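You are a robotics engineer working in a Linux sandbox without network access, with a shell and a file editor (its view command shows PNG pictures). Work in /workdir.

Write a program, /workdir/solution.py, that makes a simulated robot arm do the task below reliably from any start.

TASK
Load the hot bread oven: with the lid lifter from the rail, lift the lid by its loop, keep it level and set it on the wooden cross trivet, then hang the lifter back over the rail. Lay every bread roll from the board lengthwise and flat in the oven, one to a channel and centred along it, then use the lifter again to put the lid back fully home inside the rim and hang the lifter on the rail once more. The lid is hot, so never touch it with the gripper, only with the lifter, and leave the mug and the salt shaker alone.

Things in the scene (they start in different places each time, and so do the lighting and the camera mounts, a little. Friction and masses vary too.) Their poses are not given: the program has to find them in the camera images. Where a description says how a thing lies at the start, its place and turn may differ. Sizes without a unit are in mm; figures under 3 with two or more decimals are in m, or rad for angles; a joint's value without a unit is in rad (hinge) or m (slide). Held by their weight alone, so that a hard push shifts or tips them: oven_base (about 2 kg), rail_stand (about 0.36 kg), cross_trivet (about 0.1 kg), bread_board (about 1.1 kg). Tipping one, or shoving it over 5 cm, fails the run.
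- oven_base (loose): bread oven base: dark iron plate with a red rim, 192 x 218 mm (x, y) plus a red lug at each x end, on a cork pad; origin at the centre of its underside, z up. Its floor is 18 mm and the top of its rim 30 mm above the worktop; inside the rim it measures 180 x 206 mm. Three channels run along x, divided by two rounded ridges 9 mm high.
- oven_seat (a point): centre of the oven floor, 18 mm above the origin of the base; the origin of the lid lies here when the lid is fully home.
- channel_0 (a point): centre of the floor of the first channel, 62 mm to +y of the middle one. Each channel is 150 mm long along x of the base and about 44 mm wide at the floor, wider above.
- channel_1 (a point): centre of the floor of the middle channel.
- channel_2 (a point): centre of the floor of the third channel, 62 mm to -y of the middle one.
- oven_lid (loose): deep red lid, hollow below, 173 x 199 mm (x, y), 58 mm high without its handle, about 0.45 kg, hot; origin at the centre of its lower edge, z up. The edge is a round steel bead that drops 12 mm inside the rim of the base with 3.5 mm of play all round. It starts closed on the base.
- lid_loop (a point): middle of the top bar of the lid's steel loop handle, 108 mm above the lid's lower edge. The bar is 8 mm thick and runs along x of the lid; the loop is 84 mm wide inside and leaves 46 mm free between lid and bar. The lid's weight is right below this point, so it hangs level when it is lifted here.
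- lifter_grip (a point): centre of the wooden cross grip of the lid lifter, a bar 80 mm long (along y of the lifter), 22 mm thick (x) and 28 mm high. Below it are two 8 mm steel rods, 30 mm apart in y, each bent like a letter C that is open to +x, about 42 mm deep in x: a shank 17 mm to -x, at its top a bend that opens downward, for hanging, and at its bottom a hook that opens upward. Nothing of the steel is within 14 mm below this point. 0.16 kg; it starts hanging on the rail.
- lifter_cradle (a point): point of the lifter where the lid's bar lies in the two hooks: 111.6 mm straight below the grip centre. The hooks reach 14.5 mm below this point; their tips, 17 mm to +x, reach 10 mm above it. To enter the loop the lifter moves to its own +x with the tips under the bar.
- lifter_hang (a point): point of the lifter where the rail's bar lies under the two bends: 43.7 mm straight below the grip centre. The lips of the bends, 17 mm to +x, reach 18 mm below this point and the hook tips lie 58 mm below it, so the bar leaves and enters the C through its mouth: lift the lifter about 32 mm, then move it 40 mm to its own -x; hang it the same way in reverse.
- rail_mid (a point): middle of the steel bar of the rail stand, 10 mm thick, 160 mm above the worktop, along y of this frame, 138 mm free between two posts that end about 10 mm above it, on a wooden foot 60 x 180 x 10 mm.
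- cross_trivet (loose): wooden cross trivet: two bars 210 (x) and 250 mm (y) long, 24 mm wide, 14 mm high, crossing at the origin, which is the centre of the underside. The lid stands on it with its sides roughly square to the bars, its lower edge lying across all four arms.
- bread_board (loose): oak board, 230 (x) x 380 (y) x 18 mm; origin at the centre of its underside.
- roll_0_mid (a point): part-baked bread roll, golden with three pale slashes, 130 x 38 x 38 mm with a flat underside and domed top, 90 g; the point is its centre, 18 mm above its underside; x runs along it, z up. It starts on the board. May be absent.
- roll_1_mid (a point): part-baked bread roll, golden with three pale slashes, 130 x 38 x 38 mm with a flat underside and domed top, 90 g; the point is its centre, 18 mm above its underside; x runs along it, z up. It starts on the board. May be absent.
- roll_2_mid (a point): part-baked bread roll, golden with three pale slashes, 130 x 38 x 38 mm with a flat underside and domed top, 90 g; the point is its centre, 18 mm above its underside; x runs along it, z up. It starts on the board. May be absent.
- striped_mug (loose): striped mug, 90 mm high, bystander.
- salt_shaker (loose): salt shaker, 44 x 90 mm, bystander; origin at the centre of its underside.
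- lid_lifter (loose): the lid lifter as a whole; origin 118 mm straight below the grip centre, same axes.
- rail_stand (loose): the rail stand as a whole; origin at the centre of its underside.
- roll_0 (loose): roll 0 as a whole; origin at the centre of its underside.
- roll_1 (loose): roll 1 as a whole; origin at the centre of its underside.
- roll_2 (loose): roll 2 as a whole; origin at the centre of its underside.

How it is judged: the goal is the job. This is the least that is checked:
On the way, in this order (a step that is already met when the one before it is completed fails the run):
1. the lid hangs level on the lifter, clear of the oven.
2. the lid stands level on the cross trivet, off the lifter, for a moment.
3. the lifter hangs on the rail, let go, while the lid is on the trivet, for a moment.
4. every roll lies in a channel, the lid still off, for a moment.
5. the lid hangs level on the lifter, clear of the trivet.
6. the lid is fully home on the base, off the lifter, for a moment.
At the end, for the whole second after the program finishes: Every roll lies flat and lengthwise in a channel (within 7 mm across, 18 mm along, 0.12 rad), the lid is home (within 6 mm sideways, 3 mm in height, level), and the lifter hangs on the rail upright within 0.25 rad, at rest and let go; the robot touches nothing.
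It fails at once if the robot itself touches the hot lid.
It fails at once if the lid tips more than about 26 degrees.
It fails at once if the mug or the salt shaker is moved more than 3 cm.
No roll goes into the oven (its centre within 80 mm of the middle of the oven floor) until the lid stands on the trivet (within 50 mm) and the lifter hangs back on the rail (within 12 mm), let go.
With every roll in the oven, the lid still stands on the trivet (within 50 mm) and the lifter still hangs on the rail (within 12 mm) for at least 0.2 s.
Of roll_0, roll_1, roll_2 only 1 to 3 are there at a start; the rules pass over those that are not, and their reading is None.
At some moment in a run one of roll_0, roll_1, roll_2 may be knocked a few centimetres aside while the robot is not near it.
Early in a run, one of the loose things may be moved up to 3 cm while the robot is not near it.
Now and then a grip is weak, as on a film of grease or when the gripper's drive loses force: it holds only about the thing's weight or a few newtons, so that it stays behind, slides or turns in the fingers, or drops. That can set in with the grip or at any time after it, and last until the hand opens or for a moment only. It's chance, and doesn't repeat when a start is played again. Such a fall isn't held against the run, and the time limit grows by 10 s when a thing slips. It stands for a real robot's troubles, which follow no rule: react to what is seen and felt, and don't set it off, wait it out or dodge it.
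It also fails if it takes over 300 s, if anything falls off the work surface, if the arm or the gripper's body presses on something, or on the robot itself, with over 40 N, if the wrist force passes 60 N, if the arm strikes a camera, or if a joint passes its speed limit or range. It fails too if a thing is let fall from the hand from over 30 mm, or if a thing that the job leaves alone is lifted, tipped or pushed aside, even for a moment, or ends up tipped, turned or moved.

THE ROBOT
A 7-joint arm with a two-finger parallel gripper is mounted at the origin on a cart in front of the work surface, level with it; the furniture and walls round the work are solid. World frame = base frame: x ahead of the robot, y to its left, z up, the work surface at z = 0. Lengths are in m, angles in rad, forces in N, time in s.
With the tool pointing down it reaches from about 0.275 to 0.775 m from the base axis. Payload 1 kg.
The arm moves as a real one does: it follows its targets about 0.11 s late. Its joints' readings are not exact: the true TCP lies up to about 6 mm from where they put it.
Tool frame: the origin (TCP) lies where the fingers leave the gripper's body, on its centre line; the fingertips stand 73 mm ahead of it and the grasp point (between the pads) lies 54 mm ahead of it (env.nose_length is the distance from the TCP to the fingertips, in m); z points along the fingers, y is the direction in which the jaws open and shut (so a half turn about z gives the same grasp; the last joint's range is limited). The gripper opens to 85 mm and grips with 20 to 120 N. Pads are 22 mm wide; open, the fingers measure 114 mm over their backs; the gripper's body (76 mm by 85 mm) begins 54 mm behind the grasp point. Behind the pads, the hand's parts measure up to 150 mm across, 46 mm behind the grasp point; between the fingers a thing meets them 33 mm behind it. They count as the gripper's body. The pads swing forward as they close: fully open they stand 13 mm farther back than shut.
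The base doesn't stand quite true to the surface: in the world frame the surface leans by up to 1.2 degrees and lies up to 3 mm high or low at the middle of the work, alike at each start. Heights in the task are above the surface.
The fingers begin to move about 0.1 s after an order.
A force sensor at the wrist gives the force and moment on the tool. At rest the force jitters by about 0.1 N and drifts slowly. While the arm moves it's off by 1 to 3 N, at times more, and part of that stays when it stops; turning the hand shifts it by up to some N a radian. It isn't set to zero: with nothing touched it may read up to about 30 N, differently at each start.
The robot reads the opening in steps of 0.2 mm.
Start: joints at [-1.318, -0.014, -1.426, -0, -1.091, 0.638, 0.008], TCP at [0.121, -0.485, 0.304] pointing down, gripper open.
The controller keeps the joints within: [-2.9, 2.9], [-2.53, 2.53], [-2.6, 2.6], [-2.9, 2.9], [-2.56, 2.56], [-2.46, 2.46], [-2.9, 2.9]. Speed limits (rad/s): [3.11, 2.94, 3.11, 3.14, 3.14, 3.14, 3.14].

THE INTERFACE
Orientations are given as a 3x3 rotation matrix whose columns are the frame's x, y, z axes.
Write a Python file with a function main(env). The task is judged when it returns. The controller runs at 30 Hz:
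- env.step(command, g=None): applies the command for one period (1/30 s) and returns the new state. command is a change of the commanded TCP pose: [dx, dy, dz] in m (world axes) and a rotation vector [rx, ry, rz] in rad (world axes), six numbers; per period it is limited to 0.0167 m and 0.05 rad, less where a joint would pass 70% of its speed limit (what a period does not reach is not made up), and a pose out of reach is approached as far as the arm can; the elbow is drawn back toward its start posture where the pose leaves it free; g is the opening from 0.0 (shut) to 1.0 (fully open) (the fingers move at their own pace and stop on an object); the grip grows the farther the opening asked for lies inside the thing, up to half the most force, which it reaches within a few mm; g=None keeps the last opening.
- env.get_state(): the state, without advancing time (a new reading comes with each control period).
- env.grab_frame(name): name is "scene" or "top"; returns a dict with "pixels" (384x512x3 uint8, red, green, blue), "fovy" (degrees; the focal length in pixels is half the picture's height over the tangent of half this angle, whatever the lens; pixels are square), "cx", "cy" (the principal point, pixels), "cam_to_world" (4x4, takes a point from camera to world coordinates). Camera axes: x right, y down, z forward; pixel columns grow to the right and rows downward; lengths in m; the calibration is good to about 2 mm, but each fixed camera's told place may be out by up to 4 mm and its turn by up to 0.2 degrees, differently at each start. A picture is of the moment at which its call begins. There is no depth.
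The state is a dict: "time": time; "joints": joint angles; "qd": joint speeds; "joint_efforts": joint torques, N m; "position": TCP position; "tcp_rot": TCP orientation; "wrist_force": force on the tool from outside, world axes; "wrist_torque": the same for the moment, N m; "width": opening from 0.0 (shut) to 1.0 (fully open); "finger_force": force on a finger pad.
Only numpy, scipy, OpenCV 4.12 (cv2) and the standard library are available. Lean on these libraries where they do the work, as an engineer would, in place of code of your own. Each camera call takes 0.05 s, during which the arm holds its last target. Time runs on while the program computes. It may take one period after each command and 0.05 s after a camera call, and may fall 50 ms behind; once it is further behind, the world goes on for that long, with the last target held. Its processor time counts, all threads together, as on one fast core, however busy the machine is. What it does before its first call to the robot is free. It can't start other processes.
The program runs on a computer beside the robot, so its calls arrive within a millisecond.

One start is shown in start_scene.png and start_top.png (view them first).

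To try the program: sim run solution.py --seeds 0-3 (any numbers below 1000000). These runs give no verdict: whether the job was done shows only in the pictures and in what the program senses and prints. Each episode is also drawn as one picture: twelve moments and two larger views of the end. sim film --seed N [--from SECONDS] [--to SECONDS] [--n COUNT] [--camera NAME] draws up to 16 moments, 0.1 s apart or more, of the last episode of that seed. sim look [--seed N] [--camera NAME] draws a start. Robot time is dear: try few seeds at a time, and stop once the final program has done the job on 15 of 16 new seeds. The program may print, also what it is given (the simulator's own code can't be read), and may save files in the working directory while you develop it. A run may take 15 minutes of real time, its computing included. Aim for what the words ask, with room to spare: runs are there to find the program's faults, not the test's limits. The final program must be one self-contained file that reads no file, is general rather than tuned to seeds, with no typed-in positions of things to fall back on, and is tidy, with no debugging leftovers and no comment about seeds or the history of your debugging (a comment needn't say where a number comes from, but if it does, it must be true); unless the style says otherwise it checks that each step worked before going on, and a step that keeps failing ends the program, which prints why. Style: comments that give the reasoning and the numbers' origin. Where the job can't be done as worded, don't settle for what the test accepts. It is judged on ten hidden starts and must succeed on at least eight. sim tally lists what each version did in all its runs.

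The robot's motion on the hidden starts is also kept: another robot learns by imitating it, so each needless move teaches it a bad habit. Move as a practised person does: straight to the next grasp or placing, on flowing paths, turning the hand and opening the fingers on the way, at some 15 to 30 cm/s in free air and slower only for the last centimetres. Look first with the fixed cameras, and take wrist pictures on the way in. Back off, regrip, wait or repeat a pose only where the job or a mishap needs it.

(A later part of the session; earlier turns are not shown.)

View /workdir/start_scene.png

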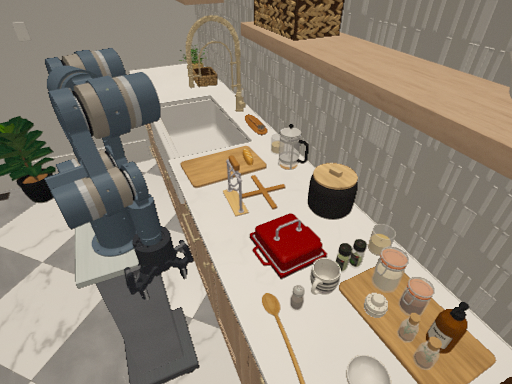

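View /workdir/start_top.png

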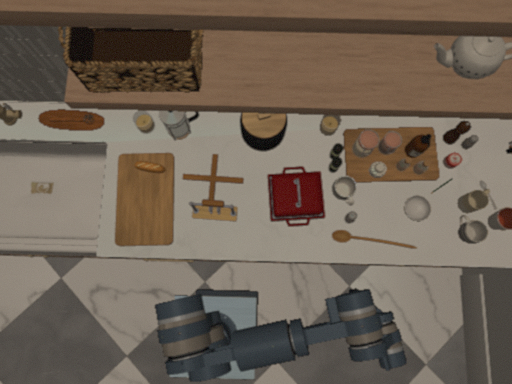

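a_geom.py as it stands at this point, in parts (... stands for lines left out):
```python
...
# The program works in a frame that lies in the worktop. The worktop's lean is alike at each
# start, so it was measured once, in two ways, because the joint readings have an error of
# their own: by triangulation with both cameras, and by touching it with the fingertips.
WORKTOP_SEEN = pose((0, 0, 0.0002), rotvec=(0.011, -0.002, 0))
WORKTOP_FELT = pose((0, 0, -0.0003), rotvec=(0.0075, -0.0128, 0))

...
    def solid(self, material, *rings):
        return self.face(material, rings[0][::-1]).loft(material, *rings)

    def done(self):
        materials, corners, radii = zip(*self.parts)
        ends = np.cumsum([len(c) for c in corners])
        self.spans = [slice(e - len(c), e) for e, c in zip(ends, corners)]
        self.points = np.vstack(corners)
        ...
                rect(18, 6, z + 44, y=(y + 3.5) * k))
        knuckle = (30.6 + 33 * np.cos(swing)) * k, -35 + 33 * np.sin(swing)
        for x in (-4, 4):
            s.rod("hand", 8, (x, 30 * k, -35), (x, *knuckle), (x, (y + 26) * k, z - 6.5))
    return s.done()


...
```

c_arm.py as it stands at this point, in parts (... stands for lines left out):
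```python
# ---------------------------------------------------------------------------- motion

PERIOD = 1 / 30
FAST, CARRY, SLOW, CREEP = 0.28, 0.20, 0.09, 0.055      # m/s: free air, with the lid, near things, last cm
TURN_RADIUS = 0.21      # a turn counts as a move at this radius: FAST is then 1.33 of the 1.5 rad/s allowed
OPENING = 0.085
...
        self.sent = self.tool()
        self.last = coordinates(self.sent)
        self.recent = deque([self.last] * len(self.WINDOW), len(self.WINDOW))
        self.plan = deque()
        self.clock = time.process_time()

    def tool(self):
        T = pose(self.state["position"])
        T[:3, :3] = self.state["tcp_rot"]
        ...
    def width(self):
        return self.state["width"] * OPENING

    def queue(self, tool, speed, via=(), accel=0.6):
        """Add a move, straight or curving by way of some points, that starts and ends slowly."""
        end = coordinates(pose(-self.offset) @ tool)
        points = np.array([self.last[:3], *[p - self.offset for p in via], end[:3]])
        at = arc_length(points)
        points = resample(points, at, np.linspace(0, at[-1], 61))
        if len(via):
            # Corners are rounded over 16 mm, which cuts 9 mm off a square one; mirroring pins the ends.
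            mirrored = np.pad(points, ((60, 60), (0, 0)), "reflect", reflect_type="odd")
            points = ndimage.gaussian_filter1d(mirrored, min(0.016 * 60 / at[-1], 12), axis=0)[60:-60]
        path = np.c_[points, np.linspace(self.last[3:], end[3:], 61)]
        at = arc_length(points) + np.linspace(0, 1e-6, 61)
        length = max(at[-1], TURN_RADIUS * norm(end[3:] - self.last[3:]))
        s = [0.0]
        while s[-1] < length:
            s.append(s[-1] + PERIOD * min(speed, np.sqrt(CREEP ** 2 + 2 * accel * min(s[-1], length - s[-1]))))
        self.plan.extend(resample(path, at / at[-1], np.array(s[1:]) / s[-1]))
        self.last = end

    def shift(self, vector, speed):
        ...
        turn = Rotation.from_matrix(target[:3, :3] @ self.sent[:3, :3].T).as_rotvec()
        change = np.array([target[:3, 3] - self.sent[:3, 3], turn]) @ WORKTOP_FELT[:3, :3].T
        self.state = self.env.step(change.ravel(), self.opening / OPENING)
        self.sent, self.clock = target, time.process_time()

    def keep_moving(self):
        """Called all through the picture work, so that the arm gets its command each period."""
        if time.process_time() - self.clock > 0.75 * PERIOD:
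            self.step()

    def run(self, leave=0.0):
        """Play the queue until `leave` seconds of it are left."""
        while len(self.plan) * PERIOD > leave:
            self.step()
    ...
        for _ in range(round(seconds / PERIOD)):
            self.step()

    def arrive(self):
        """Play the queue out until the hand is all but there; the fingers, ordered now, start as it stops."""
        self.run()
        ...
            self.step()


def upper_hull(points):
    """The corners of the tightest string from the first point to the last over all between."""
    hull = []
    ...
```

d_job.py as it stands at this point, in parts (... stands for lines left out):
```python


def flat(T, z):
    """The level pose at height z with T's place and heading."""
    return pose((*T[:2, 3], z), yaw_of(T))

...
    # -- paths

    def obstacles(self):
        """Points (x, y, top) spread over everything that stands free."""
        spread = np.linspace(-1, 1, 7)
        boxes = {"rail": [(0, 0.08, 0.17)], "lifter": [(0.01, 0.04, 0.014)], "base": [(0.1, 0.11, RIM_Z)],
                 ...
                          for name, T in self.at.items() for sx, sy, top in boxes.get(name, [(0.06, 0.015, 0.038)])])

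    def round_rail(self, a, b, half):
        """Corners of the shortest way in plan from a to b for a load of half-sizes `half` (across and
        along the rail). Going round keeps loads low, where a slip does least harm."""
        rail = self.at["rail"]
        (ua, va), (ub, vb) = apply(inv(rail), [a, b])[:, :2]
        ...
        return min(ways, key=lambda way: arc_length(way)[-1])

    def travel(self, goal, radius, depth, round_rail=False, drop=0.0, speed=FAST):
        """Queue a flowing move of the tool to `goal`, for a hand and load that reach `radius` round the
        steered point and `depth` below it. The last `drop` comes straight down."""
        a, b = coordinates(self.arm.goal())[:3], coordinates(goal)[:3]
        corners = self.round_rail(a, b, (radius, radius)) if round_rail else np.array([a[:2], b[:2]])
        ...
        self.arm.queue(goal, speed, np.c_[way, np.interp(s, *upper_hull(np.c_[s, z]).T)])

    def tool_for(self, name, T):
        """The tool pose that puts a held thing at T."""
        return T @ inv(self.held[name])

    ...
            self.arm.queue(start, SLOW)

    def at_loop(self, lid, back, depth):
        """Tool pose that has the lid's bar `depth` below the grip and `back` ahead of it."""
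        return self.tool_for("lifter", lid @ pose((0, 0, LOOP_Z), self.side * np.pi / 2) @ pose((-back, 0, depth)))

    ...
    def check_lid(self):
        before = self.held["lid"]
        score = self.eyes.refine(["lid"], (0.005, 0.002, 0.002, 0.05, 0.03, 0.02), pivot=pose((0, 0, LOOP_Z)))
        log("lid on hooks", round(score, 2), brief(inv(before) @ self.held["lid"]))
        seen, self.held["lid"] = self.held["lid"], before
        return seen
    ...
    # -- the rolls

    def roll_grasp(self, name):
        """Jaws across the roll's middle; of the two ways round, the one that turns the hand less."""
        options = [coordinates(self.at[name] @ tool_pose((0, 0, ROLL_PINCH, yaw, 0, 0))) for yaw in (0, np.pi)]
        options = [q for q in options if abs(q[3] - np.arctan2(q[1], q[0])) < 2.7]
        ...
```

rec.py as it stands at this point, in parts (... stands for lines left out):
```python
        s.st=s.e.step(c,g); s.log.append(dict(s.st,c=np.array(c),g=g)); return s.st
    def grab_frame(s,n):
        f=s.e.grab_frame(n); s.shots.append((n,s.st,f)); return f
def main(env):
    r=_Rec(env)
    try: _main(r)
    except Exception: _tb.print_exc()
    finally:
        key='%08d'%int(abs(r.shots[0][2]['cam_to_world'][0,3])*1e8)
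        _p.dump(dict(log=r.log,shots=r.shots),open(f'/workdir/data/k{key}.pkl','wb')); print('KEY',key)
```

```bash
cd /workdir; export OMP_NUM_THREADS=1; python3 - <<'E'
s=open('a_geom.py').read()
s=s.replace("WORKTOP_SEEN = pose((0, 0, 0.0002), rotvec=(0.011, -0.002, 0))","WORKTOP_SEEN = pose((0, 0, -0.0052), rotvec=(0.0100, -0.0128, 0))")
s=s.replace('''    def done(self):
        materials, corners, radii = zip(*self.parts)
''','''    def done(self, shift=(0, 0, 0)):
        materials, corners, radii = zip(*self.parts)
        corners = [c + np.multiply(shift, MM) for c in corners]
''')
s=s.replace('''(x, (y + 26) * k, z - 6.5))
    return s.done()''','''(x, (y + 26) * k, z - 6.5))
    return s.done((0, 0, -2.5))''')
open('a_geom.py','w').write(s)

s=open('b_eyes.py').read()
i=s.index('    def look(self'); j=s.index('    def things(self')
s=s[:i]+'''    def look(self, *names):
        """Take new pictures, forgetting the old ones."""
        self.views = {}
        for name in names:
            self.also(name)

    def also(self, name):
        self.arm.step()     # a fresh reading to go with the picture
        frame = self.env.grab_frame(name)
        if name not in self.cams:
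            self.cams[name] = Camera(frame, {"scene": 0.35, "top": 0.75}[name])
        self.views[name] = View(self.cams[name], frame, self.arm.tool(), self.arm.state)

'''+s[j:]
s=s.replace('''        with_it = without = 1.0
        for patch, own, _ in terms:
            if learn:
                patch.cam.colours = patch.colours
            patch.used &= patch.covered
            with_it += misfit(patch.error(moved(own, x), blur))
            without += misfit(patch.error([], blur))
        return change(scenes[0][0], x), 1 - with_it / without''','''        with_it = without = 1.0
        for patch, own, _ in terms:
            if learn:
                patch.cam.colours = patch.colours
            patch.used &= patch.covered
            with_it += misfit(patch.error(moved(own, x), blur))
            without += misfit(patch.error([], blur))
        self.evidence=without
        return change(scenes[0][0], x), 1 - with_it / without''')
i=s.index('    def search(self'); j=s.index('    def locate_hand')
s=s[:i]+'''    def search(self, names, offsets):
        """Jump to the best of some offsets (in worktop axes, zero in the middle), if it is clearly
        better than staying: a fit only pulls in from a pixel or two. Returns how far it jumped."""
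        costs = np.zeros(len(offsets))
        for view in self.views.values():
            self.arm.keep_moving()
            own, others = self.split(view, names)
            centre = apply(own[0][1], own[0][0].points.mean(0))
            shifts = view.cam.project(centre + offsets)[0] - view.cam.project(centre)[0]
            costs += Patch(view, own, others, int(np.abs(shifts).max())).shift_costs(own, shifts)
        best, stay = costs.argmin(), costs[len(costs) // 2]
        if costs[best] > min(1.1 * stay, 0) - 1:
            return 0.0
        log("jump", names, offsets[best].round(3), round(costs[best], 1), round(stay, 1))
        self.move(names, pose(offsets[best]), view)
        return norm(offsets[best])

    def follow(self, *names):
        """Find things standing on the worktop again: they may have been pushed a few cm. One camera
        alone places them less well than two did, so it only overrules them if they have moved."""
        steps = np.arange(-12, 13) * 0.004
        moved = self.search(names, np.array([(x, y, 0) for x in steps for y in steps]))
        change, score = self.fit(names, ON_WORKTOP, blurs=(2.0, 1.2, 0.5) if moved else (0.7,))
        place = self.at[names[0]][:3, 3]
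        log("follow", names, list(self.views), round(score, 2), int(self.evidence), ((apply(change, place) - place) * 1000).round(1), round(yaw_of(change), 3))
        if score > SEEN and (moved or len(self.views) > 1 or norm(apply(change, place) - place) > 0.004):
            self.move(names, change, self.views["scene"])
        return score

    def follow_lifter_on_rail(self):
        self.search(["lifter"], np.outer(np.arange(-12, 13) * 0.004, self.at["rail"][:3, 1]))
        score = self.refine(["lifter"], ON_RAIL, pivot=pose((0, 0, -HANG)))
        log("lifter on rail", round(score, 2), int(self.evidence), brief(inv(self.at["rail"] @ pose((0, 0, RAIL_Z + HANG), np.pi)) @ self.at["lifter"]))
        return score

'''+s[j:]
s=s.replace('''ON_RAIL = (0, 0.02, 0, 0, 0.05, 0)
''','''ON_RAIL = (0, 0.02, 0, 0, 0.05, 0)
SEEN = 0.3      # a fit's score: things that are there score 0.5 to 0.95, things that are not about 0 or less
''')
s=s.replace("level, [view], learn=True)","level, [view], (0.8,), learn=True)").replace("self.arm.offset += 0.7 * change[:3, 3]","self.sightings += 1\n            self.arm.offset += change[:3, 3] / min(self.sightings, 3)")
s=s.replace("        self.cams, self.views = {}, {}\n","        self.cams, self.views, self.sightings = {}, {}, 0\n")
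s+='''

class Mishap(Exception):
    """A step went wrong in a way that the program can take up."""
'''
open('b_eyes.py','w').write(s)

s=open('c_arm.py').read()
s=s.replace("0.28, 0.20, 0.09, 0.055 ","0.28, 0.18, 0.12, 0.06 ")
s=s.replace('''        self.plan = deque()
''','''        self.plan = deque()
        self.forces = deque([np.array(self.state["wrist_force"])], 12)
        self.least_width = self.least_force = 0.0       # what the grip must keep; zero with nothing in hand
''')
s=s.replace("via=(), accel=0.6):","via=(), swing=0.0):")
s=s.replace('''        length = max(at[-1], TURN_RADIUS * norm(end[3:] - self.last[3:]))
        s = [0.0]
''','''        turn, sweep = end[3:] - self.last[3:], np.arctan2(end[1], end[0]) - np.arctan2(self.last[1], self.last[0])
        length = max(at[-1], TURN_RADIUS * norm(turn), 0.7 * TURN_RADIUS * abs(turn[0] - sweep))
        s, accel = [0.0], 5.0 if swing else 0.9
''').replace("        if len(via):\n","        if len(via) and not swing:\n")
s=s.replace('''        self.plan.extend(resample(path, at / at[-1], np.array(s[1:]) / s[-1]))
''','''        samples = resample(path, at / at[-1], np.array(s) / s[-1])
        if swing:
            n = round(swing / PERIOD)
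            padded = np.pad(samples, ((n - 1, n - 1), (0, 0)), "edge")
            samples = np.lib.stride_tricks.sliding_window_view(padded, n, axis=0).mean(2)
        self.plan.extend(samples[1:])
''')
s=s.replace('''        self.sent, self.clock = target, time.process_time()
''','''        self.sent, self.clock = target, time.process_time()
        self.forces.append(np.array(self.state["wrist_force"]))
        if self.width() < self.least_width:
            self.least_width = self.least_force = 0.0
            raise Mishap("the load slipped out of the fingers")
        if self.state["finger_force"] < self.least_force:
            self.least_force = 0.0
            raise Mishap("the grip went weak")
''')
i=s.index('    def arrive(self)'); j=s.index('def upper_hull')
s=s[:i]+'''    def left(self):
        return np.abs(self.WINDOW @ np.array(self.recent) - self.last).max() + len(self.plan)

    def arrive(self):
        """Play the queue out until the hand is all but there; the fingers, ordered now, start as it stops."""
        while self.left() > 0.5 * MM:
            self.step()

    def stop_at(self, tool):
        self.plan.clear()
        self.last = coordinates(tool)
        self.recent.extend([self.last] * len(self.WINDOW))

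    def halt(self):
        """Drop the queue: at once when slow, through the smoothing window when fast."""
        if norm(self.recent[-1][:3] - self.recent[0][:3]) < 0.045:
            self.stop_at(self.sent)
        self.plan.clear()
        self.last = self.recent[-1]

    def lift_force(self):
        return np.mean(self.forces, 0)[2]

    def lower(self, tool, speed=0.04):
        """Go down to `tool`, but stop on meeting anything. Returns whether it did. The arm is stiff
        (7 N/mm) and 0.11 s late, so the target is taken back to where the arm is."""
        self.queue(tool, speed)
        while self.left() > 0.5 * MM:
            free = self.lift_force()
            self.step()
            if self.forces[-1][2] > free + 4:
                self.stop_at(pose(-self.offset) @ self.tool())
                log("met", (coordinates(self.tool()) - coordinates(tool))[:3].round(4))
                return True
        return False


'''+s[j:]
open('c_arm.py','w').write(s)
E
cat > d_job.py <<'E'


# ---------------------------------------------------------------------------- the job

MARGIN = 0.025          # room kept round obstacles; rounded corners use up about half of it
LEAN = 0.15
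LIFT_OFF_RAIL = 0.040   # lips and hook tips pass the rail for lifts of 23 to 53 mm
IN_MOUTH = 0.087        # depth of the lid's bar below the grip for going in and out: 76 to 98 mm is free
BACK_OFF = 0.045        # the C reaches 21 mm ahead, so this leaves 19 mm to a bar
ROLL_PINCH = 0.0305     # steered point above a roll's underside: the fingertips then end 9 mm above it
FAR, NEAR = 0.055, 0.038
LID_SWING = 0.73


def log(*a):
    print("%.2f" % log.arm.state["time"], *a)


def brief(T):
    return np.r_[T[:3, 3] * 1000, Rotation.from_matrix(T[:3, :3]).as_rotvec() * 1000].round(0).astype(int).tolist()


def flat(T, z):
    """The level pose at height z with T's place and heading."""
    return pose((*T[:2, 3], z), yaw_of(T))


def above(T, height):
    return pose(height * UP) @ T


class Job:
    def __init__(self, env):
        self.arm = log.arm = Arm(env)
        self.eyes = Eyes(env, self.arm)
        self.at, self.held = self.eyes.at, self.eyes.held
        self.start = self.arm.tool()
        self.rolls = []
        self.hooked = False     # the C is round the lid's bar
        self.regrip = False     # the lifter has slipped in the fingers

    # -- how things stand

    def lid_place(self, stand):
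        if stand == "trivet":
            trivet = self.at["trivet"]
            return pose((*trivet[:2, 3], TRIVET_Z), wrap(yaw_of(trivet), np.pi / 2))
        return self.at["base"] @ pose((0, 0, SEAT_Z))

    def lid_is_on(self, stand):
        if "lid" in self.held:
            return False
        off = inv(self.lid_place(stand)) @ self.at["lid"]
        sideways, tilt = (0.016, 0.05) if stand == "trivet" else (0.007, 0.035)
        return np.abs(off[:2, 3]).max() < sideways and abs(off[2, 3]) < 0.005 and tilt_of(off) < tilt and abs(yaw_of(off)) < 0.2

    def lifter_hangs(self):
        off = inv(self.at["rail"]) @ self.at["lifter"]
        x, y, z = apply(off, (0, 0, -HANG)) - RAIL_Z * UP
        return np.hypot(x, z) < 0.008 and abs(y) < 0.055 and tilt_of(off) < 0.2

    def channel_of(self, name):
        """The channel (-1, 0 or 1) in which the roll lies well, or None."""
        if name in self.held:
            return None
        off = inv(self.lid_place("base")) @ self.at[name]
        channel = np.clip(round(off[1, 3] / CHANNEL_PITCH), -1, 1)
        good = (abs(off[0, 3]) < 0.014 and abs(off[1, 3] - channel * CHANNEL_PITCH) < 0.006
                and abs(wrap(yaw_of(off), np.pi)) < 0.1 and abs(off[2, 3]) < 0.006 and tilt_of(off) < 0.1)
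        return channel if good else None

    def next_step(self):
        loose = [name for name in self.rolls if self.channel_of(name) is None]
        stand = "trivet" if loose else "base"
        if "lifter" in self.held:
            if self.hooked:
                return self.unhook,
            return (self.hang_lifter,) if self.regrip or self.lid_is_on(stand) else (self.move_lid, stand)
        if not self.lifter_hangs():
            return self.rescue_lifter,
        if not self.lid_is_on(stand):
            return self.take_lifter,
        for name in loose:
            if name in self.held:
                return self.place_roll, name
        return (self.pick_roll, min(loose, key=lambda n: norm(self.at[n][:2, 3] - self.at["base"][:2, 3]))) if loose else None

    # -- paths

    def obstacles(self):
        """Points (x, y, top) spread over everything that stands free."""
        spread = np.linspace(-1, 1, 7)
        boxes = {"rail": [(0, 0.08, 0.17)], "lifter": [(0.01, 0.04, 0.014)], "base": [(0.1, 0.11, RIM_Z)],
                 "lid": [(0.085, 0.098, LID_HEIGHT), (0.05, 0, LOOP_Z + 0.004)],
                 "board": [(0.115, 0.19, BOARD_Z)], "trivet": [(0.105, 0.125, TRIVET_Z)]}
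        return np.vstack([apply(T, [(a * sx, b * sy, top) for a in spread for b in spread])
                          for name, T in self.at.items() for sx, sy, top in boxes.get(name, [(0.06, 0.015, 0.038)])])

    def round_rail(self, a, b, half):
        """Corners of the shortest way in plan from a to b for a load of half-sizes `half` (across and
        along the rail). Going round keeps loads low, where a slip does least harm."""
        rail = self.at["rail"]
        (ua, va), (ub, vb) = apply(inv(rail), [a, b])[:, :2]
        across, along = np.add(half, MARGIN) + (0.008, 0.081)
        if min(va, vb) > along or max(va, vb) < -along or min(ua, ub) > across - MARGIN:
            return np.array([a[:2], b[:2]])
        ways, onward = [], np.sign(vb - va)
        for side in (1, -1):
            beside_other = any(abs(v) < along - MARGIN and u * side < 0 for u, v in ((ua, va), (ub, vb)))
            near_edge = rail[0, 3] + side * across < 0.35       # a load dropped there might leave the worktop
            if side == 1 or not (beside_other or near_edge):
                first, last = np.clip((-along, along), va * onward + 1e-4, vb * onward - 1e-4)
                v, u = upper_hull([(va * onward, ua * side), (first, across), (last, across), (vb * onward, ub * side)]).T
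                ways.append(apply(rail, np.c_[u * side, v * onward, 0 * u])[:, :2])
        return min(ways, key=lambda way: arc_length(way)[-1])

    def travel(self, goal, radius, depth, drop=0.0, speed=FAST):
        """Queue a flowing move of the tool to `goal`, for a hand and load that reach `radius` round the
        steered point and `depth` below it. The last `drop` comes straight down."""
        a, b = coordinates(self.arm.goal())[:3], coordinates(goal)[:3]
        low = max(a[2], b[2]) - depth < RAIL_Z + 0.02
        corners = self.round_rail(a, b, (radius, radius)) if low else np.array([a[:2], b[:2]])
        at = arc_length(corners)
        s = np.linspace(0, at[-1] + 1e-6, 40)
        way, tops = resample(corners, at, s), self.obstacles()
        near = norm(way[:, None] - tops[:, :2], axis=2) < radius + 0.012
        z = (near * (tops[:, 2] + MARGIN)).max(1) + depth
        z[0], z[-1] = max(z[0], a[2]), max(z[-1], b[2] + drop)
        self.arm.queue(goal, speed, np.c_[way, np.interp(s, *upper_hull(np.c_[s, z]).T)])

    def tool_for(self, name, T):
        """The tool pose that puts a held thing at T."""
        return T @ inv(self.held[name])

    def close_in(self, goal):
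        """Slow down toward `goal` and take a picture on the way; the slow stretch covers the work on it."""
        self.arm.run()
        self.arm.queue(goal, CREEP)
        self.arm.wait(0.07)
        self.eyes.look("scene")
        self.eyes.locate_hand()

    def go_in(self, goal, direction):
        """Queue the last stretch along `direction`, lining up first if the picture has moved the goal."""
        miss = coordinates(goal) - coordinates(self.arm.goal())
        if norm(np.cross(miss[:3], direction)) > 0.008 or abs(miss[3]) > 0.15:
            log("line up", miss.round(3))
            self.arm.queue(pose(-NEAR * direction) @ goal, SLOW)
        self.arm.queue(goal, SLOW)

    def grip(self, name, in_hand, width, squeeze, delay):
        """Close on a thing that is `width` thick, timed so that the pads meet it as the hand stops."""
        arm = self.arm
        arm.run()
        arm.wait(delay)
        arm.opening = width - squeeze
        for _ in range(30):
            arm.step()
            if arm.state["finger_force"] > 12 and arm.width() < width + 0.004:
                break
        log("grip", name, round(arm.width(), 4), arm.state["finger_force"])
        if not (abs(arm.width() - width) < 0.004 and arm.state["finger_force"] > 12):
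            raise Mishap(f"no firm grip on the {name}")
        del self.at[name]
        self.held[name] = in_hand
        arm.least_width, arm.least_force = width - 0.005, 11

    def let_go(self, name, opening):
        arm = self.arm
        arm.least_width = arm.least_force = 0.0
        arm.opening = opening
        arm.wait(0.1)
        self.at[name] = arm.tool() @ self.held.pop(name)

    def check_in_hand(self, name):
        """Measure how the load has slid or turned between the pads, whose plane faces the scene camera."""
        before, view = self.held[name], self.eyes.views["scene"]
        steps = np.arange(-8, 9) * 0.004
        self.eyes.search([name], np.array([a * view.tool[:3, 0] + b * view.tool[:3, 2] for a in steps for b in steps]))
        pads = inv(self.held[name]) @ pose((0, 0, PINCH))
        score = self.eyes.refine([name], (0.004, 0, 0.002, 0, 0.05, 0), pivot=pads, views=[view])
        slip = inv(before) @ self.held[name]
        log(name, "in hand", round(score, 2), int(self.eyes.evidence), brief(slip))
        if score < SEEN or (norm(slip[:3, 3]) < 0.006 and tilt_of(slip) < 0.08):
            self.held[name] = before      # within the scatter of the measurement

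    # -- the lifter

    def on_rail(self, along=0.0, back=0.0, lift=0.0):
        return self.at["rail"] @ pose((back, along, RAIL_Z + HANG + lift), np.pi)

    def take_lifter(self, meanwhile=None):
        arm, eyes = self.arm, self.eyes
        grasp = pose(yaw=-self.side * np.pi / 2) @ tool_pose((0, 0, 0, 0, -LEAN, 0))

        def goal():
            return self.on_rail((inv(self.at["rail"]) @ self.at["lifter"])[1, 3]) @ grasp

        self.travel(above(goal(), FAR), 0.06, 0.02, drop=0.015)
        if meanwhile:
            meanwhile()
        arm.wait(0.4)
        arm.opening = 0.06
        self.close_in(above(goal(), NEAR))
        eyes.follow("rail", "lifter")
        if eyes.follow_lifter_on_rail() < SEEN:
            raise Mishap("the lifter is not on the rail")
        self.go_in(goal(), -UP)
        eyes.also("top")
        self.review("rolls" if self.lid_is_on("trivet") else "lid")
        self.grip("lifter", inv(grasp), 0.022, 0.022, 0.0)
        self.regrip = False
        arm.shift(LIFT_OFF_RAIL * UP, SLOW)
        arm.shift(BACK_OFF * self.at["rail"][:3, 0], SLOW)

    def hang_lifter(self):
        arm, eyes = self.arm, self.eyes

        def goal(back, lift):
            return self.tool_for("lifter", self.on_rail(0, back, lift))

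        self.travel(goal(FAR, LIFT_OFF_RAIL + 0.004), 0.028, HOOK_BOTTOM - 0.008)
        self.close_in(goal(NEAR, LIFT_OFF_RAIL))
        eyes.follow("rail")
        self.check_in_hand("lifter")
        self.go_in(goal(0, LIFT_OFF_RAIL), -self.at["rail"][:3, 0])
        arm.queue(goal(0, 0.007), SLOW)
        eyes.also("top")
        self.review("lid", "rolls")
        arm.lower(goal(0, 0.0015))
        self.let_go("lifter", 0.06)
        self.at["lifter"] = self.on_rail()
        arm.shift(0.05 * UP, SLOW)

    def rescue_lifter(self):
        raise Failure("the lifter has fallen")

    # -- the lid

    def at_loop(self, lid, back, depth):
        """Tool pose that has the lid's bar `depth` below the grip and `back` ahead of it."""
        return self.tool_for("lifter", flat(lid @ pose((0, 0, LOOP_Z)), (lid @ pose((0, 0, LOOP_Z)))[2, 3])
                             @ pose(yaw=self.side * np.pi / 2) @ pose((-back, 0, depth)))

    def follow_lid(self):
        return self.eyes.follow("base", "lid") if self.lid_is_on("base") else self.eyes.follow("lid")

    def measure_lid(self):
        """Fit the standing lid with all six freedoms, which tells whether it has gone right down."""
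        before = self.at["lid"]
        score = self.eyes.refine(["lid"], (0.005, 0.005, 0.002, 0.04, 0.04, 0.05))
        log("lid stands", round(score, 2), brief(inv(before) @ self.at["lid"]))
        for stand in ("trivet", "base"):
            if self.lid_is_on(stand):
                self.at["lid"] = flat(self.at["lid"], self.lid_place(stand)[2, 3])
        return score

    def move_lid(self, stand):
        arm, eyes = self.arm, self.eyes
        self.travel(self.at_loop(self.at["lid"], FAR + 0.012, IN_MOUTH + 0.004), 0.028, HOOK_BOTTOM - 0.014)
        self.close_in(self.at_loop(self.at["lid"], NEAR + 0.01, IN_MOUTH))
        self.follow_lid()
        self.check_in_hand("lifter")
        lid = self.at["lid"]
        self.go_in(self.at_loop(lid, 0, IN_MOUTH), self.side * lid[:3, 1])
        arm.queue(self.at_loop(lid, 0, CRADLE - 0.006), SLOW)
        arm.queue(self.at_loop(lid, 0, CRADLE + RIM_Z + 0.014 - lid[2, 3]), CREEP)
        eyes.also("top")
        eyes.follow("rail")
        eyes.follow(stand)
        arm.run(0.5)
        self.hooked, unloaded = True, arm.lift_force()
        self.held["lid"] = inv(self.at_loop(lid, 0, CRADLE)) @ flat(self.at.pop("lid"), lid[2, 3])

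        start, end = arm.goal() @ self.held["lid"], flat(self.lid_place(stand), RIM_Z + 0.016)
        corners = np.array([(x, y, 0) for x in (-0.0865, 0.0865) for y in (-0.0995, 0.0995)])
        half = np.max([np.abs(corners @ (inv(self.at["rail"]) @ T)[:3, :3].T) for T in (start, end)], (0, 1))
        goal = self.tool_for("lid", end)
        a, b = coordinates(arm.goal())[:3], coordinates(goal)[:3]
        way = self.round_rail(a, b, half[:2] + 0.008)
        arm.queue(goal, CARRY, np.c_[way, np.full(len(way), b[2])][1:-1], swing=LID_SWING)
        arm.wait(0.85)
        weight = unloaded - np.mean(list(arm.forces)[-6:], 0)[2]
        log("lid weighs", round(weight, 1))
        if weight < 2.2:
            raise Mishap("the lid did not come up")

        self.close_in(self.tool_for("lid", flat(end, RIM_Z + 0.009 if stand == "base" else TRIVET_Z + 0.01)))
        eyes.also("top")
        hanging = self.held["lid"]
        score = eyes.refine(["lid"], (0.005, 0.002, 0.002, 0.05, 0.03, 0.02), pivot=pose((0, 0, LOOP_Z)), blurs=(0.8,))
        slip = inv(hanging) @ self.held["lid"]
        bar = apply(slip, (0, 0, LOOP_Z)) - LOOP_Z * UP
        log("lid on hooks", round(score, 2), brief(slip), "bar", (bar * 1000).round(1))
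        self.held["lid"] = hanging @ pose((slip[0, 3], bar[1], 0), yaw_of(slip))
        place = self.lid_place(stand)
        if stand == "base":
            arm.queue(self.tool_for("lid", flat(place, RIM_Z + 0.003)), CREEP)
        down = self.tool_for("lid", above(place, -0.002))
        arm.queue(down, CREEP)
        arm.queue(above(down, IN_MOUTH - CRADLE + 0.002), SLOW)
        arm.run(0.1)
        del self.held["lid"]
        self.at["lid"] = place
        arm.shift(-BACK_OFF * self.side * place[:3, 1], SLOW)
        arm.run(0.1)
        self.hooked = False

    def unhook(self):
        raise Failure("slip with the lid")

    # -- the rolls

    def pick_roll(self, name):
        arm, eyes = self.arm, self.eyes

        def goal():
            """Jaws across the roll's middle; of the two ways round, the one that turns the hand less."""
            options = [coordinates(self.at[name] @ tool_pose((0, 0, ROLL_PINCH, yaw, 0, 0))) for yaw in (0, np.pi)]
            options = [q for q in options if abs(q[3] - np.arctan2(q[1], q[0])) < 2.7]
            return tool_pose(min(options, key=lambda q: abs(q[3] - self.side * np.pi / 2)))

        self.travel(above(goal(), FAR), 0.06, 0.02, drop=0.015)
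        arm.wait(0.4)
        in_oven = norm(self.at[name][:2, 3] - self.at["base"][:2, 3]) < 0.1
        arm.opening = 0.048 if in_oven else 0.06
        self.close_in(above(goal(), NEAR))
        if eyes.follow(name) < SEEN:
            raise Mishap(f"{name} is not where it was")
        grasp = goal()
        self.go_in(grasp, -UP)
        eyes.also("top")
        self.review("lifter", "oven")
        self.grip(name, inv(grasp) @ self.at[name], 0.036, 0.003, 0.1)
        arm.shift(0.012 * UP, SLOW)

    def place_roll(self, name):
        arm, eyes = self.arm, self.eyes
        taken = [self.channel_of(other) for other in self.rolls]
        order = {1: (0,), 2: (1, -1, 0), 3: (1, 0, -1)}[len(self.rolls)]
        channel = next(c * self.side for c in order if c * self.side not in taken)

        def goal(height):
            turn = np.pi * (self.held[name][0, 0] < 0)
            return self.tool_for(name, self.lid_place("base") @ pose((0, channel * CHANNEL_PITCH, height), turn))

        self.travel(goal(FAR), 0.065, ROLL_PINCH, drop=0.015)
        self.close_in(goal(NEAR))
        eyes.follow("base")
        self.check_in_hand(name)
        self.go_in(goal(0.008), -UP)
        eyes.also("top")
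        self.review("rolls")
        arm.lower(goal(0.002))
        self.let_go(name, 0.047)
        self.at[name] = self.lid_place("base") @ pose((0, channel * CHANNEL_PITCH, 0))
        arm.shift(0.035 * UP, SLOW)

    # -- the whole

    def review(self, *what):
        """Check earlier work, and things that may have been moved, in the latest pictures."""
        eyes = self.eyes
        if "lid" in what:
            if "lifter" in self.held:
                self.measure_lid()
            else:
                self.follow_lid()
        if "lifter" in what and eyes.follow_lifter_on_rail() < SEEN:
            raise Mishap("the lifter is not on the rail")
        for name in self.rolls:
            if name in self.at and not self.lid_is_on("base"):
                in_oven = self.channel_of(name) is not None
                if "rolls" in what and in_oven == ("lifter" not in self.held and not any(r in self.held for r in self.rolls)) or ("oven" in what and in_oven):
                    eyes.follow(name)
                    if in_oven: log(name, "in oven", brief(inv(self.lid_place("base")) @ self.at[name]))
        if self.next_step() != self.step:
            raise Mishap("an earlier step did not hold")

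    def recover(self):
        arm, eyes = self.arm, self.eyes
        arm.halt()
        arm.least_width = arm.least_force = 0.0
        for _ in range(6):
            arm.wait(0.15)
            eyes.look("scene", "top")
            log("after", arm.width(), arm.state["finger_force"])
        raise Failure("no recovery yet")

    def survey(self):
        self.eyes.survey()
        self.rolls = [name for name in self.at if "roll" in name]
        log("survey", {n: brief(T) for n, T in self.at.items()})
        if not self.rolls:
            raise Failure("there is no roll on the board")

    def run(self):
        arm, eyes = self.arm, self.eyes
        eyes.look("scene", "top")
        eyes.spot()
        self.side = np.sign(self.at["base"][1, 3] - self.at["rail"][1, 3])
        self.step = self.take_lifter,
        first = (self.take_lifter, self.survey)
        while self.step:
            try:
                action, *arguments = first or self.step
                first = None
                log("==", action.__name__, *arguments)
                action(*arguments)
            except Mishap as mishap:
                log("MISHAP", mishap)
                self.recover()
            self.step = self.next_step()
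        arm.run()
        eyes.look("scene", "top")
        self.review("lifter")
        self.measure_lid()
        arm.arrive()
        log("DONE")


def main(env):
    try:
        Job(env).run()
    except Failure as failure:
        print("Stopped:", failure)
E
python3 - <<'E'
s=open('/workdir/rec.py').read()
s=s.replace("def main(env):\n    r=","""_snaps=[]
_also=Eyes.also
def _also2(self,name):
    _also(self,name)
    _snaps.append(dict(at=dict(self.at),held={k:v.copy() for k,v in self.held.items()},offset=self.arm.offset.copy(),cams={n:(c.pose,c.colours) for n,c in self.cams.items()}))
Eyes.also=_also2
def main(env):
    r=""").replace("shots=r.shots)","shots=r.shots,snaps=_snaps)")
open('/workdir/rec.py','w').write(s)
E
time ./go.sh 1,3,4,12
```

```text
seed 1: ran (38.67 s)
  peaks (forces smoothed over 0.04 s; joint_speed as a share of its limit): {'wrist_N': 23.89, 'joint_speed': 0.61}
  printed:
    0.12 == take_lifter <bound method Job.survey of <program.Job object at 0x7fc8db3d8d70>>
    0.27 lifter on rail 0.47 508 [0, 0, 0, 0, -7, 0]
    0.80 survey {'base': [453, 297, 0, 0, 0, 34], 'board': [497, -289, 0, 0, 0, -1613], 'trivet': [624, -6, 0, 0, 0, -1], 'rail': [477, -26, 0, 0, 0, -87], 'lid': [453, 297, 18, 0, 0, 34], 'lifter': [477, -26, 204, 11, 0, 3054], 'roll0': [619, -299, 18, 0, 0, 1423]}
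    2.60 hand [ 0.465 -0.048  0.322] total [-1.  -0.4  0. ] 0.72
    2.68 follow ('rail', 'lifter') ['scene'] 0.88 693 [-0.1 -0.5  0. ] -0.0
    2.72 lifter on rail 0.6 208 [0, -1, 0, 0, 1, 0]
    2.87 follow ('base', 'lid') ['scene', 'top'] 0.93 4456 [0.1 0.1 0. ] -0.004
    3.63 grip lifter 0.0219 15.910174548625946
    3.63 == move_lid trivet
    5.87 hand [0.464 0.212 0.27 ] total [-1.   1.3  0. ] 0.85
    5.95 follow ('base', 'lid') ['scene'] 0.91 1422 [0.3 0.5 0. ] 0.002
    6.02 lifter in hand 0.59 232 [0, 1, 2, 3, 0, 0]
    6.13 follow ('rail',) ['scene', 'top'] 0.93 1216 [-0.1 -0.8  0. ] -0.0
    6.20 follow ('trivet',) ['scene', 'top'] 0.94 1202 [-0.1 -0.3  0. ] -0.001
    7.77 lid weighs 3.7
    10.50 hand [ 0.617 -0.002  0.316] total [0.5 3.1 0. ] 0.86
    10.70 lid on hooks 0.93 [0, 0, -5, -25, 9, -4] bar [ 0.9  2.7 -5.5]
    11.70 == hang_lifter
    13.23 hand [ 0.541 -0.042  0.304] total [-0.4  1.4  0. ] 0.76
    13.32 follow ('rail',) ['scene'] 0.87 559 [-0.1 -0.5  0. ] -0.001
    13.35 lifter in hand 0.63 279 [0, -1, -2, -2, 0, 0]
    13.57 lid stands 0.91 [0, -1, -1, -12, 8, -6]
    13.60 follow ('roll0',) ['scene', 'top'] 0.84 290 [0.1 0.2 0. ] 0.003
    14.73 == pick_roll roll0
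    16.80 hand [ 0.612 -0.286  0.179] total [-0.5  2.   0. ] 0.8
    16.88 follow ('roll0',) ['scene'] 0.82 151 [-0.1 -0.3  0. ] 0.002
    17.00 lifter on rail 0.69 399 [1, 1, 0, 0, 14, 0]
    17.87 grip roll0 0.0359 67.90359735488892
    17.87 == place_roll roll0
    20.83 hand [0.466 0.284 0.17 ] total [-2.   1.4  0. ] 0.87
    20.92 follow ('base',) ['scene'] 0.92 1163 [0.3 0.8 0. ] 0.001
    20.95 roll0 in hand 0.76 182 [-1, 0, -1, 0, 3, 0]
    21.93 == take_lifter
    24.00 hand [ 0.473 -0.015  0.323] total [-1.   0.9  0. ] 0.72
    24.08 follow ('rail', 'lifter') ['scene'] 0.88 686 [ 0.3 -0.2  0. ] -0.004
    24.12 lifter on rail 0.58 208 [0, 2, 0, 0, 11, 0]
    24.23 follow ('roll0',) ['scene', 'top'] 0.91 536 [-1.2 -0.4  0. ] -0.003
    24.23 roll0 in oven [-1, 0, 0, 0, 0, -3]
    25.03 grip lifter 0.0219 16.871492564678192
    25.03 == move_lid base
    27.30 hand [ 0.607 -0.071  0.266] total [-0.4  1.3  0. ] 0.85
    27.38 follow ('lid',) ['scene'] 0.9 1430 [-0.   0.1  0. ] 0.001
    27.42 lifter in hand 0.59 256 [0, -1, 2, 6, 0, 0]
    27.53 follow ('rail',) ['scene', 'top'] 0.88 790 [0.1 0.1 0. ] -0.001
    27.60 follow ('base',) ['scene', 'top'] 0.92 3954 [0.1 0.3 0. ] -0.0
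    29.30 lid weighs 3.8
    32.03 hand [0.45  0.295 0.316] total [-1.1  0.6  0. ] 0.84
    32.23 lid on hooks -0.09 [4, 0, -1, -25, -3, 10] bar [ 3.6  2.5 -1.1]
    33.23 == hang_lifter
    34.77 hand [ 0.536 -0.016  0.295] total [-0.7  1.6  0. ] 0.76
    34.85 follow ('rail',) ['scene'] 0.85 572 [-0.1 -0.6  0. ] 0.001
    34.85 jump ['lifter'] [ 0.005  0.02  -0.005] -81.4 -72.0
    34.88 lifter in hand 0.54 258 [0, -13, -5, -120, 0, 0]
    34.88 line up [-0.039 -0.009  0.007 -0.     0.12   0.   ]
    35.10 lid stands 0.4 [1, -6, 5, 14, -11, 9]
    37.12 jump ['lifter'] [-0.001 -0.012 -0.   ] -70.7 -62.8
    37.20 lifter on rail 0.6 228 [3, 8, 0, 0, 61, 0]
    37.33 lid stands 0.27 [-14, -2, 3, 10, 194, 9]
    37.37 DONE
seed 3: ran (37.77 s)
  peaks (forces smoothed over 0.04 s; joint_speed as a share of its limit): {'wrist_N': 27.13, 'joint_speed': 0.63}
  printed:
    0.12 == take_lifter <bound method Job.survey of <program.Job object at 0x7f3b2f6f8d70>>
    0.20 jump ['lifter'] [0.001 0.024 0.   ] -91.3 -25.1
    0.27 lifter on rail 0.71 405 [-1, -24, 0, 0, -20, 0]
    0.83 survey {'base': [467, -297, 0, 0, 0, 34], 'board': [473, 285, 0, 0, 0, 1502], 'trivet': [585, -31, 0, 0, 0, -22], 'rail': [451, -11, 0, 0, 0, -57], 'lid': [467, -297, 18, 0, 0, 34], 'lifter': [453, 13, 204, 31, -1, 3085], 'roll0': [469, 258, 18, 0, 0, 1553]}
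    2.62 hand [ 0.441 -0.027  0.322] total [0.5 2.1 0. ] 0.72
    2.65 follow ('rail', 'lifter') ['scene'] 0.87 628 [ 0.4 -0.1  0. ] 0.002
    2.65 lifter on rail 0.59 177 [0, -25, 0, 0, -9, 0]
    2.80 follow ('base', 'lid') ['scene', 'top'] 0.91 6105 [0.1 0.9 0. ] -0.0
    3.83 grip lifter 0.0219 20.65941721200943
    3.83 == move_lid trivet
    6.23 hand [ 0.466 -0.214  0.271] total [1.  2.6 0. ] 0.84
    6.35 follow ('base', 'lid') ['scene'] 0.93 3216 [0.2 0.7 0. ] -0.001
    6.38 lifter in hand 0.62 316 [0, -1, 2, -7, 0, 0]
    6.50 follow ('rail',) ['scene', 'top'] 0.89 978 [0.2 0.1 0. ] 0.004
    6.57 follow ('trivet',) ['scene', 'top'] 0.88 1099 [-0.1 -0.3  0. ] -0.001
    8.17 lid weighs 4.7
    10.47 hand [ 0.578 -0.036  0.316] total [1.6 4.2 0. ] 0.85
    10.67 lid on hooks 0.94 [-2, 1, -1, 0, 6, -9] bar [-1.6  1.3 -1.4]
    11.67 == hang_lifter
    13.30 hand [ 0.513 -0.004  0.306] total [1.  4.1 0. ] 0.81
    13.38 follow ('rail',) ['scene'] 0.86 500 [-0.1 -0.7  0. ] -0.001
    13.45 lifter in hand 0.56 228 [0, 0, 0, 11, 0, 0]
    13.67 lid stands 0.91 [1, 0, -1, -16, 5, 6]
    13.70 follow ('roll0',) ['scene', 'top'] 0.79 88 [ 0.  -0.3  0. ] 0.012
    14.80 == pick_roll roll0
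    16.85 hand [0.468 0.245 0.181] total [-0.7  0.9  0. ] 0.71
    16.85 follow ('roll0',) ['scene'] 0.77 66 [0.1 0.5 0. ] 0.001
    16.97 lifter on rail 0.71 367 [1, 2, 0, 0, 33, 0]
    17.83 grip roll0 0.0359 65.68634390830994
    17.83 == place_roll roll0
    20.63 hand [ 0.479 -0.278  0.173] total [0.8 2.7 0. ] 0.84
    20.75 follow ('base',) ['scene'] 0.92 2772 [0.2 0.7 0. ] -0.001
    20.75 jump ['roll0'] [-0.004  0.     0.   ] -48.7 -40.7
    20.82 roll0 in hand 0.7 281 [5, 0, -1, 0, -2, 0]
    21.73 == take_lifter
    23.67 hand [ 0.452 -0.029  0.322] total [0.6 2.9 0. ] 0.77
    23.75 follow ('rail', 'lifter') ['scene'] 0.86 620 [ 0.3 -0.3  0. ] -0.004
    23.78 lifter on rail 0.56 192 [1, 2, 0, 0, 27, 0]
    23.90 follow ('roll0',) ['scene', 'top'] 0.83 647 [-3.3 -0.1  0. ] 0.007
    23.90 roll0 in oven [-3, 0, 0, 0, 0, 7]
    24.70 grip lifter 0.0222 26.487290645891335
    24.70 == move_lid base
    27.03 hand [0.572 0.031 0.272] total [0.1 2.6 0. ] 0.83
    27.12 follow ('lid',) ['scene'] 0.93 1546 [0.  0.4 0. ] -0.001
    27.15 lifter in hand 0.64 234 [0, -2, 1, 2, 0, 0]
    27.27 follow ('rail',) ['scene', 'top'] 0.88 1010 [ 0.  -0.4  0. ] 0.001
    27.37 follow ('base',) ['scene', 'top'] 0.88 5459 [0.1 0.1 0. ] 0.0
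    29.03 lid weighs 4.5
    31.33 hand [ 0.464 -0.294  0.316] total [1.2 2.6 0. ] 0.81
    31.57 lid on hooks 0.08 [2, 3, -1, 6, -6, -42] bar [ 1.4  1.8 -0.6]
    32.60 == hang_lifter
    34.30 hand [ 0.509 -0.023  0.291] total [0.4 3.  0. ] 0.81
    34.38 follow ('rail',) ['scene'] -0.0 684 [1.7 3.1 0. ] 0.027
    34.38 jump ['lifter'] [ 0.003 -0.032 -0.028] -60.1 -48.6
    34.42 lifter in hand 0.02 378 [0, 32, -28, 7, 0, 0]
    34.67 lid stands 0.11 [-5, -3, -2, -42, 81, -25]
    34.67 MISHAP an earlier step did not hold
    34.92 after 0.021100702576112414 67.13199734687805
    35.22 after 0.021100702576112414 67.04927802085876
    35.52 after 0.021100702576112414 67.09118843078613
    35.82 after 0.021100702576112414 67.05361604690552
    36.12 after 0.021100702576112414 67.07810997962952
    36.42 after 0.021100702576112414 67.07592129707336
    Stopped: no recovery yet
seed 4: stopped at 48.78 s: the force at the wrist passed 60 N (48.78 s)
  peaks (forces smoothed over 0.04 s; joint_speed as a share of its limit): {'wrist_N': 60.87, 'joint_speed': 0.57}
  printed:
    0.12 == take_lifter <bound method Job.survey of <program.Job object at 0x7f173c6a8d70>>
    0.20 jump ['lifter'] [-0.002  0.02   0.   ] -102.5 -35.6
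    0.27 lifter on rail 0.7 392 [0, -21, 0, 0, 1, 0]
    0.97 survey {'base': [475, 256, 0, 0, 0, -170], 'board': [512, -255, 0, 0, 0, -1534], 'trivet': [614, 23, 0, 0, 0, -21], 'rail': [476, 33, 0, 0, 0, 115], 'lid': [475, 256, 18, 0, 0, -170], 'lifter': [474, 54, 204, 2, 0, -3026], 'roll0': [629, -250, 18, 0, 0, -1356], 'roll1': [517, -264, 18, 0, 0, -1472], 'roll2': [392, -232, 18, 0, 0, -1335]}
    2.73 hand [0.465 0.006 0.322] total [-2.2  0.8  0. ] 0.76
    2.85 follow ('rail', 'lifter') ['scene'] 0.82 642 [-0.1  0.5  0. ] -0.002
    2.88 lifter on rail 0.58 172 [0, -24, 0, 0, 5, 0]
    3.03 follow ('base', 'lid') ['scene', 'top'] 0.92 3374 [-0.1 -0.   0. ] -0.001
    3.97 grip lifter 0.0222 29.13470858358778
    3.97 == move_lid trivet
    6.50 hand [0.469 0.188 0.269] total [-3.8 -0.7 -0. ] 0.87
    6.62 follow ('base', 'lid') ['scene'] 0.92 1358 [-0.8  0.3  0. ] 0.001
    6.65 lifter in hand 0.61 195 [0, 1, 1, 5, 0, 0]
    6.77 follow ('rail',) ['scene', 'top'] 0.89 1210 [ 0.2 -0.5  0. ] -0.007
    6.80 jump ('trivet',) [ 0.016 -0.008  0.   ] -557.6 70.2
    6.90 follow ('trivet',) ['scene', 'top'] 0.92 1118 [ 1.2 -1.3  0. ] -0.001
    8.43 lid weighs 3.8
    11.07 hand [0.623 0.018 0.315] total [-2.8  0.7 -0. ] 0.88
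    11.27 lid on hooks 0.94 [0, -3, -3, -28, 9, 0] bar [ 1.2 -0.3 -3.2]
    12.27 == hang_lifter
    13.97 hand [0.541 0.023 0.304] total [-3.5  0.7 -0. ] 0.86
    14.05 follow ('rail',) ['scene'] 0.85 510 [0.  0.5 0. ] -0.0
    14.12 lifter in hand 0.66 233 [0, 4, 2, 24, 0, 0]
    14.33 lid stands 0.93 [0, -4, -1, -10, 8, -1]
    14.40 follow ('roll0',) ['scene', 'top'] 0.81 345 [0.3 0.5 0. ] 0.0
    14.40 follow ('roll1',) ['scene', 'top'] 0.8 332 [0.4 0.4 0. ] 0.004
    14.47 follow ('roll2',) ['scene', 'top'] 0.81 338 [-0.   0.2  0. ] 0.001
    15.47 == pick_roll roll2
    17.47 hand [ 0.396 -0.221  0.183] total [-3.4  0.9 -0. ] 0.84
    17.55 follow ('roll2',) ['scene'] 0.81 164 [ 0.2 -1.4  0. ] 0.005
    17.70 lifter on rail 0.85 183 [3, 2, 0, 0, 64, 0]
    18.53 grip roll2 0.0359 64.56164717674255
    18.53 == place_roll roll2
    21.20 hand [0.472 0.301 0.165] total [-5.1 -2.1 -0. ] 0.89
    21.28 follow ('base',) ['scene'] 0.92 1045 [-0.6  0.8  0. ] 0.002
    21.35 roll2 in hand 0.79 192 [3, 0, -1, 0, 7, 0]
    21.47 follow ('roll0',) ['scene', 'top'] 0.81 348 [0.1 0.1 0. ] 0.004
    21.50 follow ('roll1',) ['scene', 'top'] 0.8 334 [0.2 0.2 0. ] 0.002
    22.30 == pick_roll roll1
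    25.35 hand [ 0.527 -0.249  0.176] total [-3.6  1.2 -0. ] 0.83
    25.35 follow ('roll1',) ['scene'] 0.79 162 [ 0.5 -1.2  0. ] 0.004
    25.47 lifter on rail 0.7 370 [3, 2, 0, 0, 64, 0]
    25.50 follow ('roll2',) ['scene', 'top'] 0.87 467 [-1.4  0.1  0. ] -0.008
    25.50 roll2 in oven [-1, 62, 0, 0, 0, -8]
    26.33 grip roll1 0.0359 66.53595328330994
    26.33 == place_roll roll1
    29.07 hand [0.495 0.247 0.172] total [-4.6 -1.7 -0. ] 0.88
    29.15 follow ('base',) ['scene'] 0.9 878 [-0.6  0.9  0. ] 0.002
    29.18 roll1 in hand 0.72 155 [2, 0, 0, 0, -3, 0]
    29.30 follow ('roll0',) ['scene', 'top'] 0.81 346 [0.  0.2 0. ] 0.002
    30.17 == pick_roll roll0
    32.90 hand [ 0.626 -0.231  0.176] total [-4.   1.1 -0. ] 0.85
    32.98 follow ('roll0',) ['scene'] 0.82 172 [ 0.5 -1.   0. ] 0.006
    33.13 lifter on rail 0.7 367 [3, 2, 0, 0, 66, 0]
    33.17 follow ('roll1',) ['scene', 'top'] 0.87 462 [-0.9  0.1  0. ] 0.001
    33.17 roll1 in oven [-1, 0, 0, 0, 0, 1]
    33.20 follow ('roll2',) ['scene', 'top'] 0.86 450 [-1.  -0.1  0. ] 0.001
    33.20 roll2 in oven [-2, 62, 0, 0, 0, -7]
    33.97 grip roll0 0.0359 68.36508393287659
    33.97 == place_roll roll0
    36.57 hand [0.484 0.198 0.17 ] total [-4.3  0.6 -0. ] 0.89
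    36.65 follow ('base',) ['scene'] 0.86 748 [-0.6  0.8  0. ] 0.002
    36.72 roll0 in hand 0.54 95 [4, 0, -1, 0, -10, 0]
    37.67 == take_lifter
    39.70 hand [0.475 0.04  0.323] total [-3.7  0.6 -0. ] 0.78
    39.82 follow ('rail', 'lifter') ['scene'] 0.84 650 [-0.1  0.3  0. ] -0.001
    39.85 lifter on rail 0.57 181 [3, 1, 0, 0, 60, 0]
    39.97 follow ('roll0',) ['scene', 'top'] 0.83 228 [-1.8 -1.3  0. ] -0.024
    39.97 roll0 in oven [-2, -64, 0, 0, 0, -24]
    40.00 follow ('roll1',) ['scene', 'top'] 0.85 420 [-0.6 -0.1  0. ] 0.002
    40.00 roll1 in oven [-1, 0, 0, 0, 0, 3]
    40.03 follow ('roll2',) ['scene', 'top'] 0.86 448 [-0.7 -0.1  0. ] -0.0
    40.03 roll2 in oven [-3, 61, 0, 0, 0, -7]
    40.73 grip lifter 0.0219 17.723439931869507
    40.73 == move_lid base
    43.17 hand [ 0.616 -0.051  0.276] total [-3.5  0.1 -0. ] 0.88
    43.25 follow ('lid',) ['scene'] 0.93 1333 [-0.2 -0.3  0. ] 0.001
    43.28 lifter in hand 0.65 210 [0, 1, -2, 7, 0, 0]
    43.40 follow ('rail',) ['scene', 'top'] 0.86 695 [0. 0. 0.] -0.001
    43.47 follow ('base',) ['scene', 'top'] 0.88 3189 [0.  0.2 0. ] 0.0
    45.17 lid weighs 3.4
    47.88 hand [0.472 0.258 0.316] total [-3.7 -0.3 -0. ] 0.83
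    48.07 lid on hooks 0.01 [2, -1, -1, -25, 25, -20] bar [ 4.6  1.9 -1.5]
seed 12: ran (19.6 s)
  peaks (forces smoothed over 0.04 s; joint_speed as a share of its limit): {'wrist_N': 6.6, 'joint_speed': 0.62}
  printed:
    0.12 == take_lifter <bound method Job.survey of <program.Job object at 0x7f5335018d70>>
    0.20 jump ['lifter'] [0.   0.02 0.  ] -50.9 0.6
    0.23 lifter on rail 0.66 369 [0, -22, 0, 0, -3, 0]
    0.87 survey {'base': [440, -271, 0, 0, 0, -131], 'board': [541, 293, 0, 0, 0, 1476], 'trivet': [626, -73, 0, 0, 0, -120], 'rail': [421, 34, 0, 0, 0, -10], 'lid': [440, -271, 18, 0, 0, -131], 'lifter': [422, 55, 204, 5, 0, 3132], 'roll0': [546, 285, 18, 0, 0, -1509], 'roll1': [647, 256, 18, 0, 0, -1560]}
    2.63 hand [0.411 0.027 0.322] total [0.3 1.7 0. ] 0.58
    2.72 follow ('rail', 'lifter') ['scene'] 0.86 595 [-0.2  0.   0. ] 0.002
    2.75 lifter on rail 0.64 144 [0, -24, 0, 0, -10, 0]
    2.90 follow ('base', 'lid') ['scene', 'top'] 0.91 5962 [0.1 0.4 0. ] -0.0
    3.80 grip lifter 0.0213 59.214990735054016
    3.80 == move_lid trivet
    6.03 hand [ 0.449 -0.182  0.272] total [0.6 4.2 0. ] 0.71
    6.15 follow ('base', 'lid') ['scene'] 0.92 3120 [0.1 0.3 0. ] -0.0
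    6.22 lifter in hand 0.71 288 [0, 1, 1, -10, 0, 0]
    6.33 follow ('rail',) ['scene', 'top'] 0.91 1023 [-0.2 -0.5  0. ] -0.002
    6.40 follow ('trivet',) ['scene', 'top'] 0.95 1169 [-0.1 -0.3  0. ] 0.001
    7.97 lid weighs 4.5
    10.00 hand [ 0.617 -0.076  0.316] total [1.9 5.4 0. ] 0.81
    10.20 lid on hooks 0.83 [0, 3, -3, -3, -2, -9] bar [-0.7  2.9 -2.9]
    11.20 == hang_lifter
    12.70 hand [0.494 0.035 0.293] total [1.2 6.5 0. ] 0.71
    12.78 follow ('rail',) ['scene'] 0.89 493 [-0.3 -0.5  0. ] 0.003
    12.85 lifter in hand 0.54 212 [0, 1, -1, 3, 0, 0]
    13.07 lid stands 0.82 [0, 0, -1, -11, 1, 3]
    13.10 follow ('roll0',) ['scene', 'top'] 0.66 78 [-0.5  3.2  0. ] 0.014
    13.13 follow ('roll1',) ['scene', 'top'] 0.82 218 [0.3 1.2 0. ] 0.003
    14.20 == pick_roll roll1
    16.30 hand [0.636 0.246 0.179] total [-0.2  4.9  0. ] 0.69
    16.38 follow ('roll1',) ['scene'] 0.83 78 [0. 4. 0.] 0.013
    16.50 lifter on rail 0.71 321 [2, 4, 0, 0, 49, 0]
    16.50 MISHAP an earlier step did not hold
    16.75 after 0.05992599531615925 0.0
    17.05 after 0.05992599531615925 0.0
    17.35 after 0.05992599531615925 0.0
    17.65 after 0.05992599531615925 0.0
    17.95 after 0.05992599531615925 0.0
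    18.25 after 0.05992599531615925 0.0
    Stopped: no recovery yet
seed 1 drawn, picture: /workdir/pics/film_26_1.png
seed 3 drawn, picture: /workdir/pics/film_26_3.png
seed 4 drawn, picture: /workdir/pics/film_26_4.png
seed 12 drawn, picture: /workdir/pics/film_26_12.png
4 run

real	1m47.465s
user	0m0.071s
sys	0m0.026s
```

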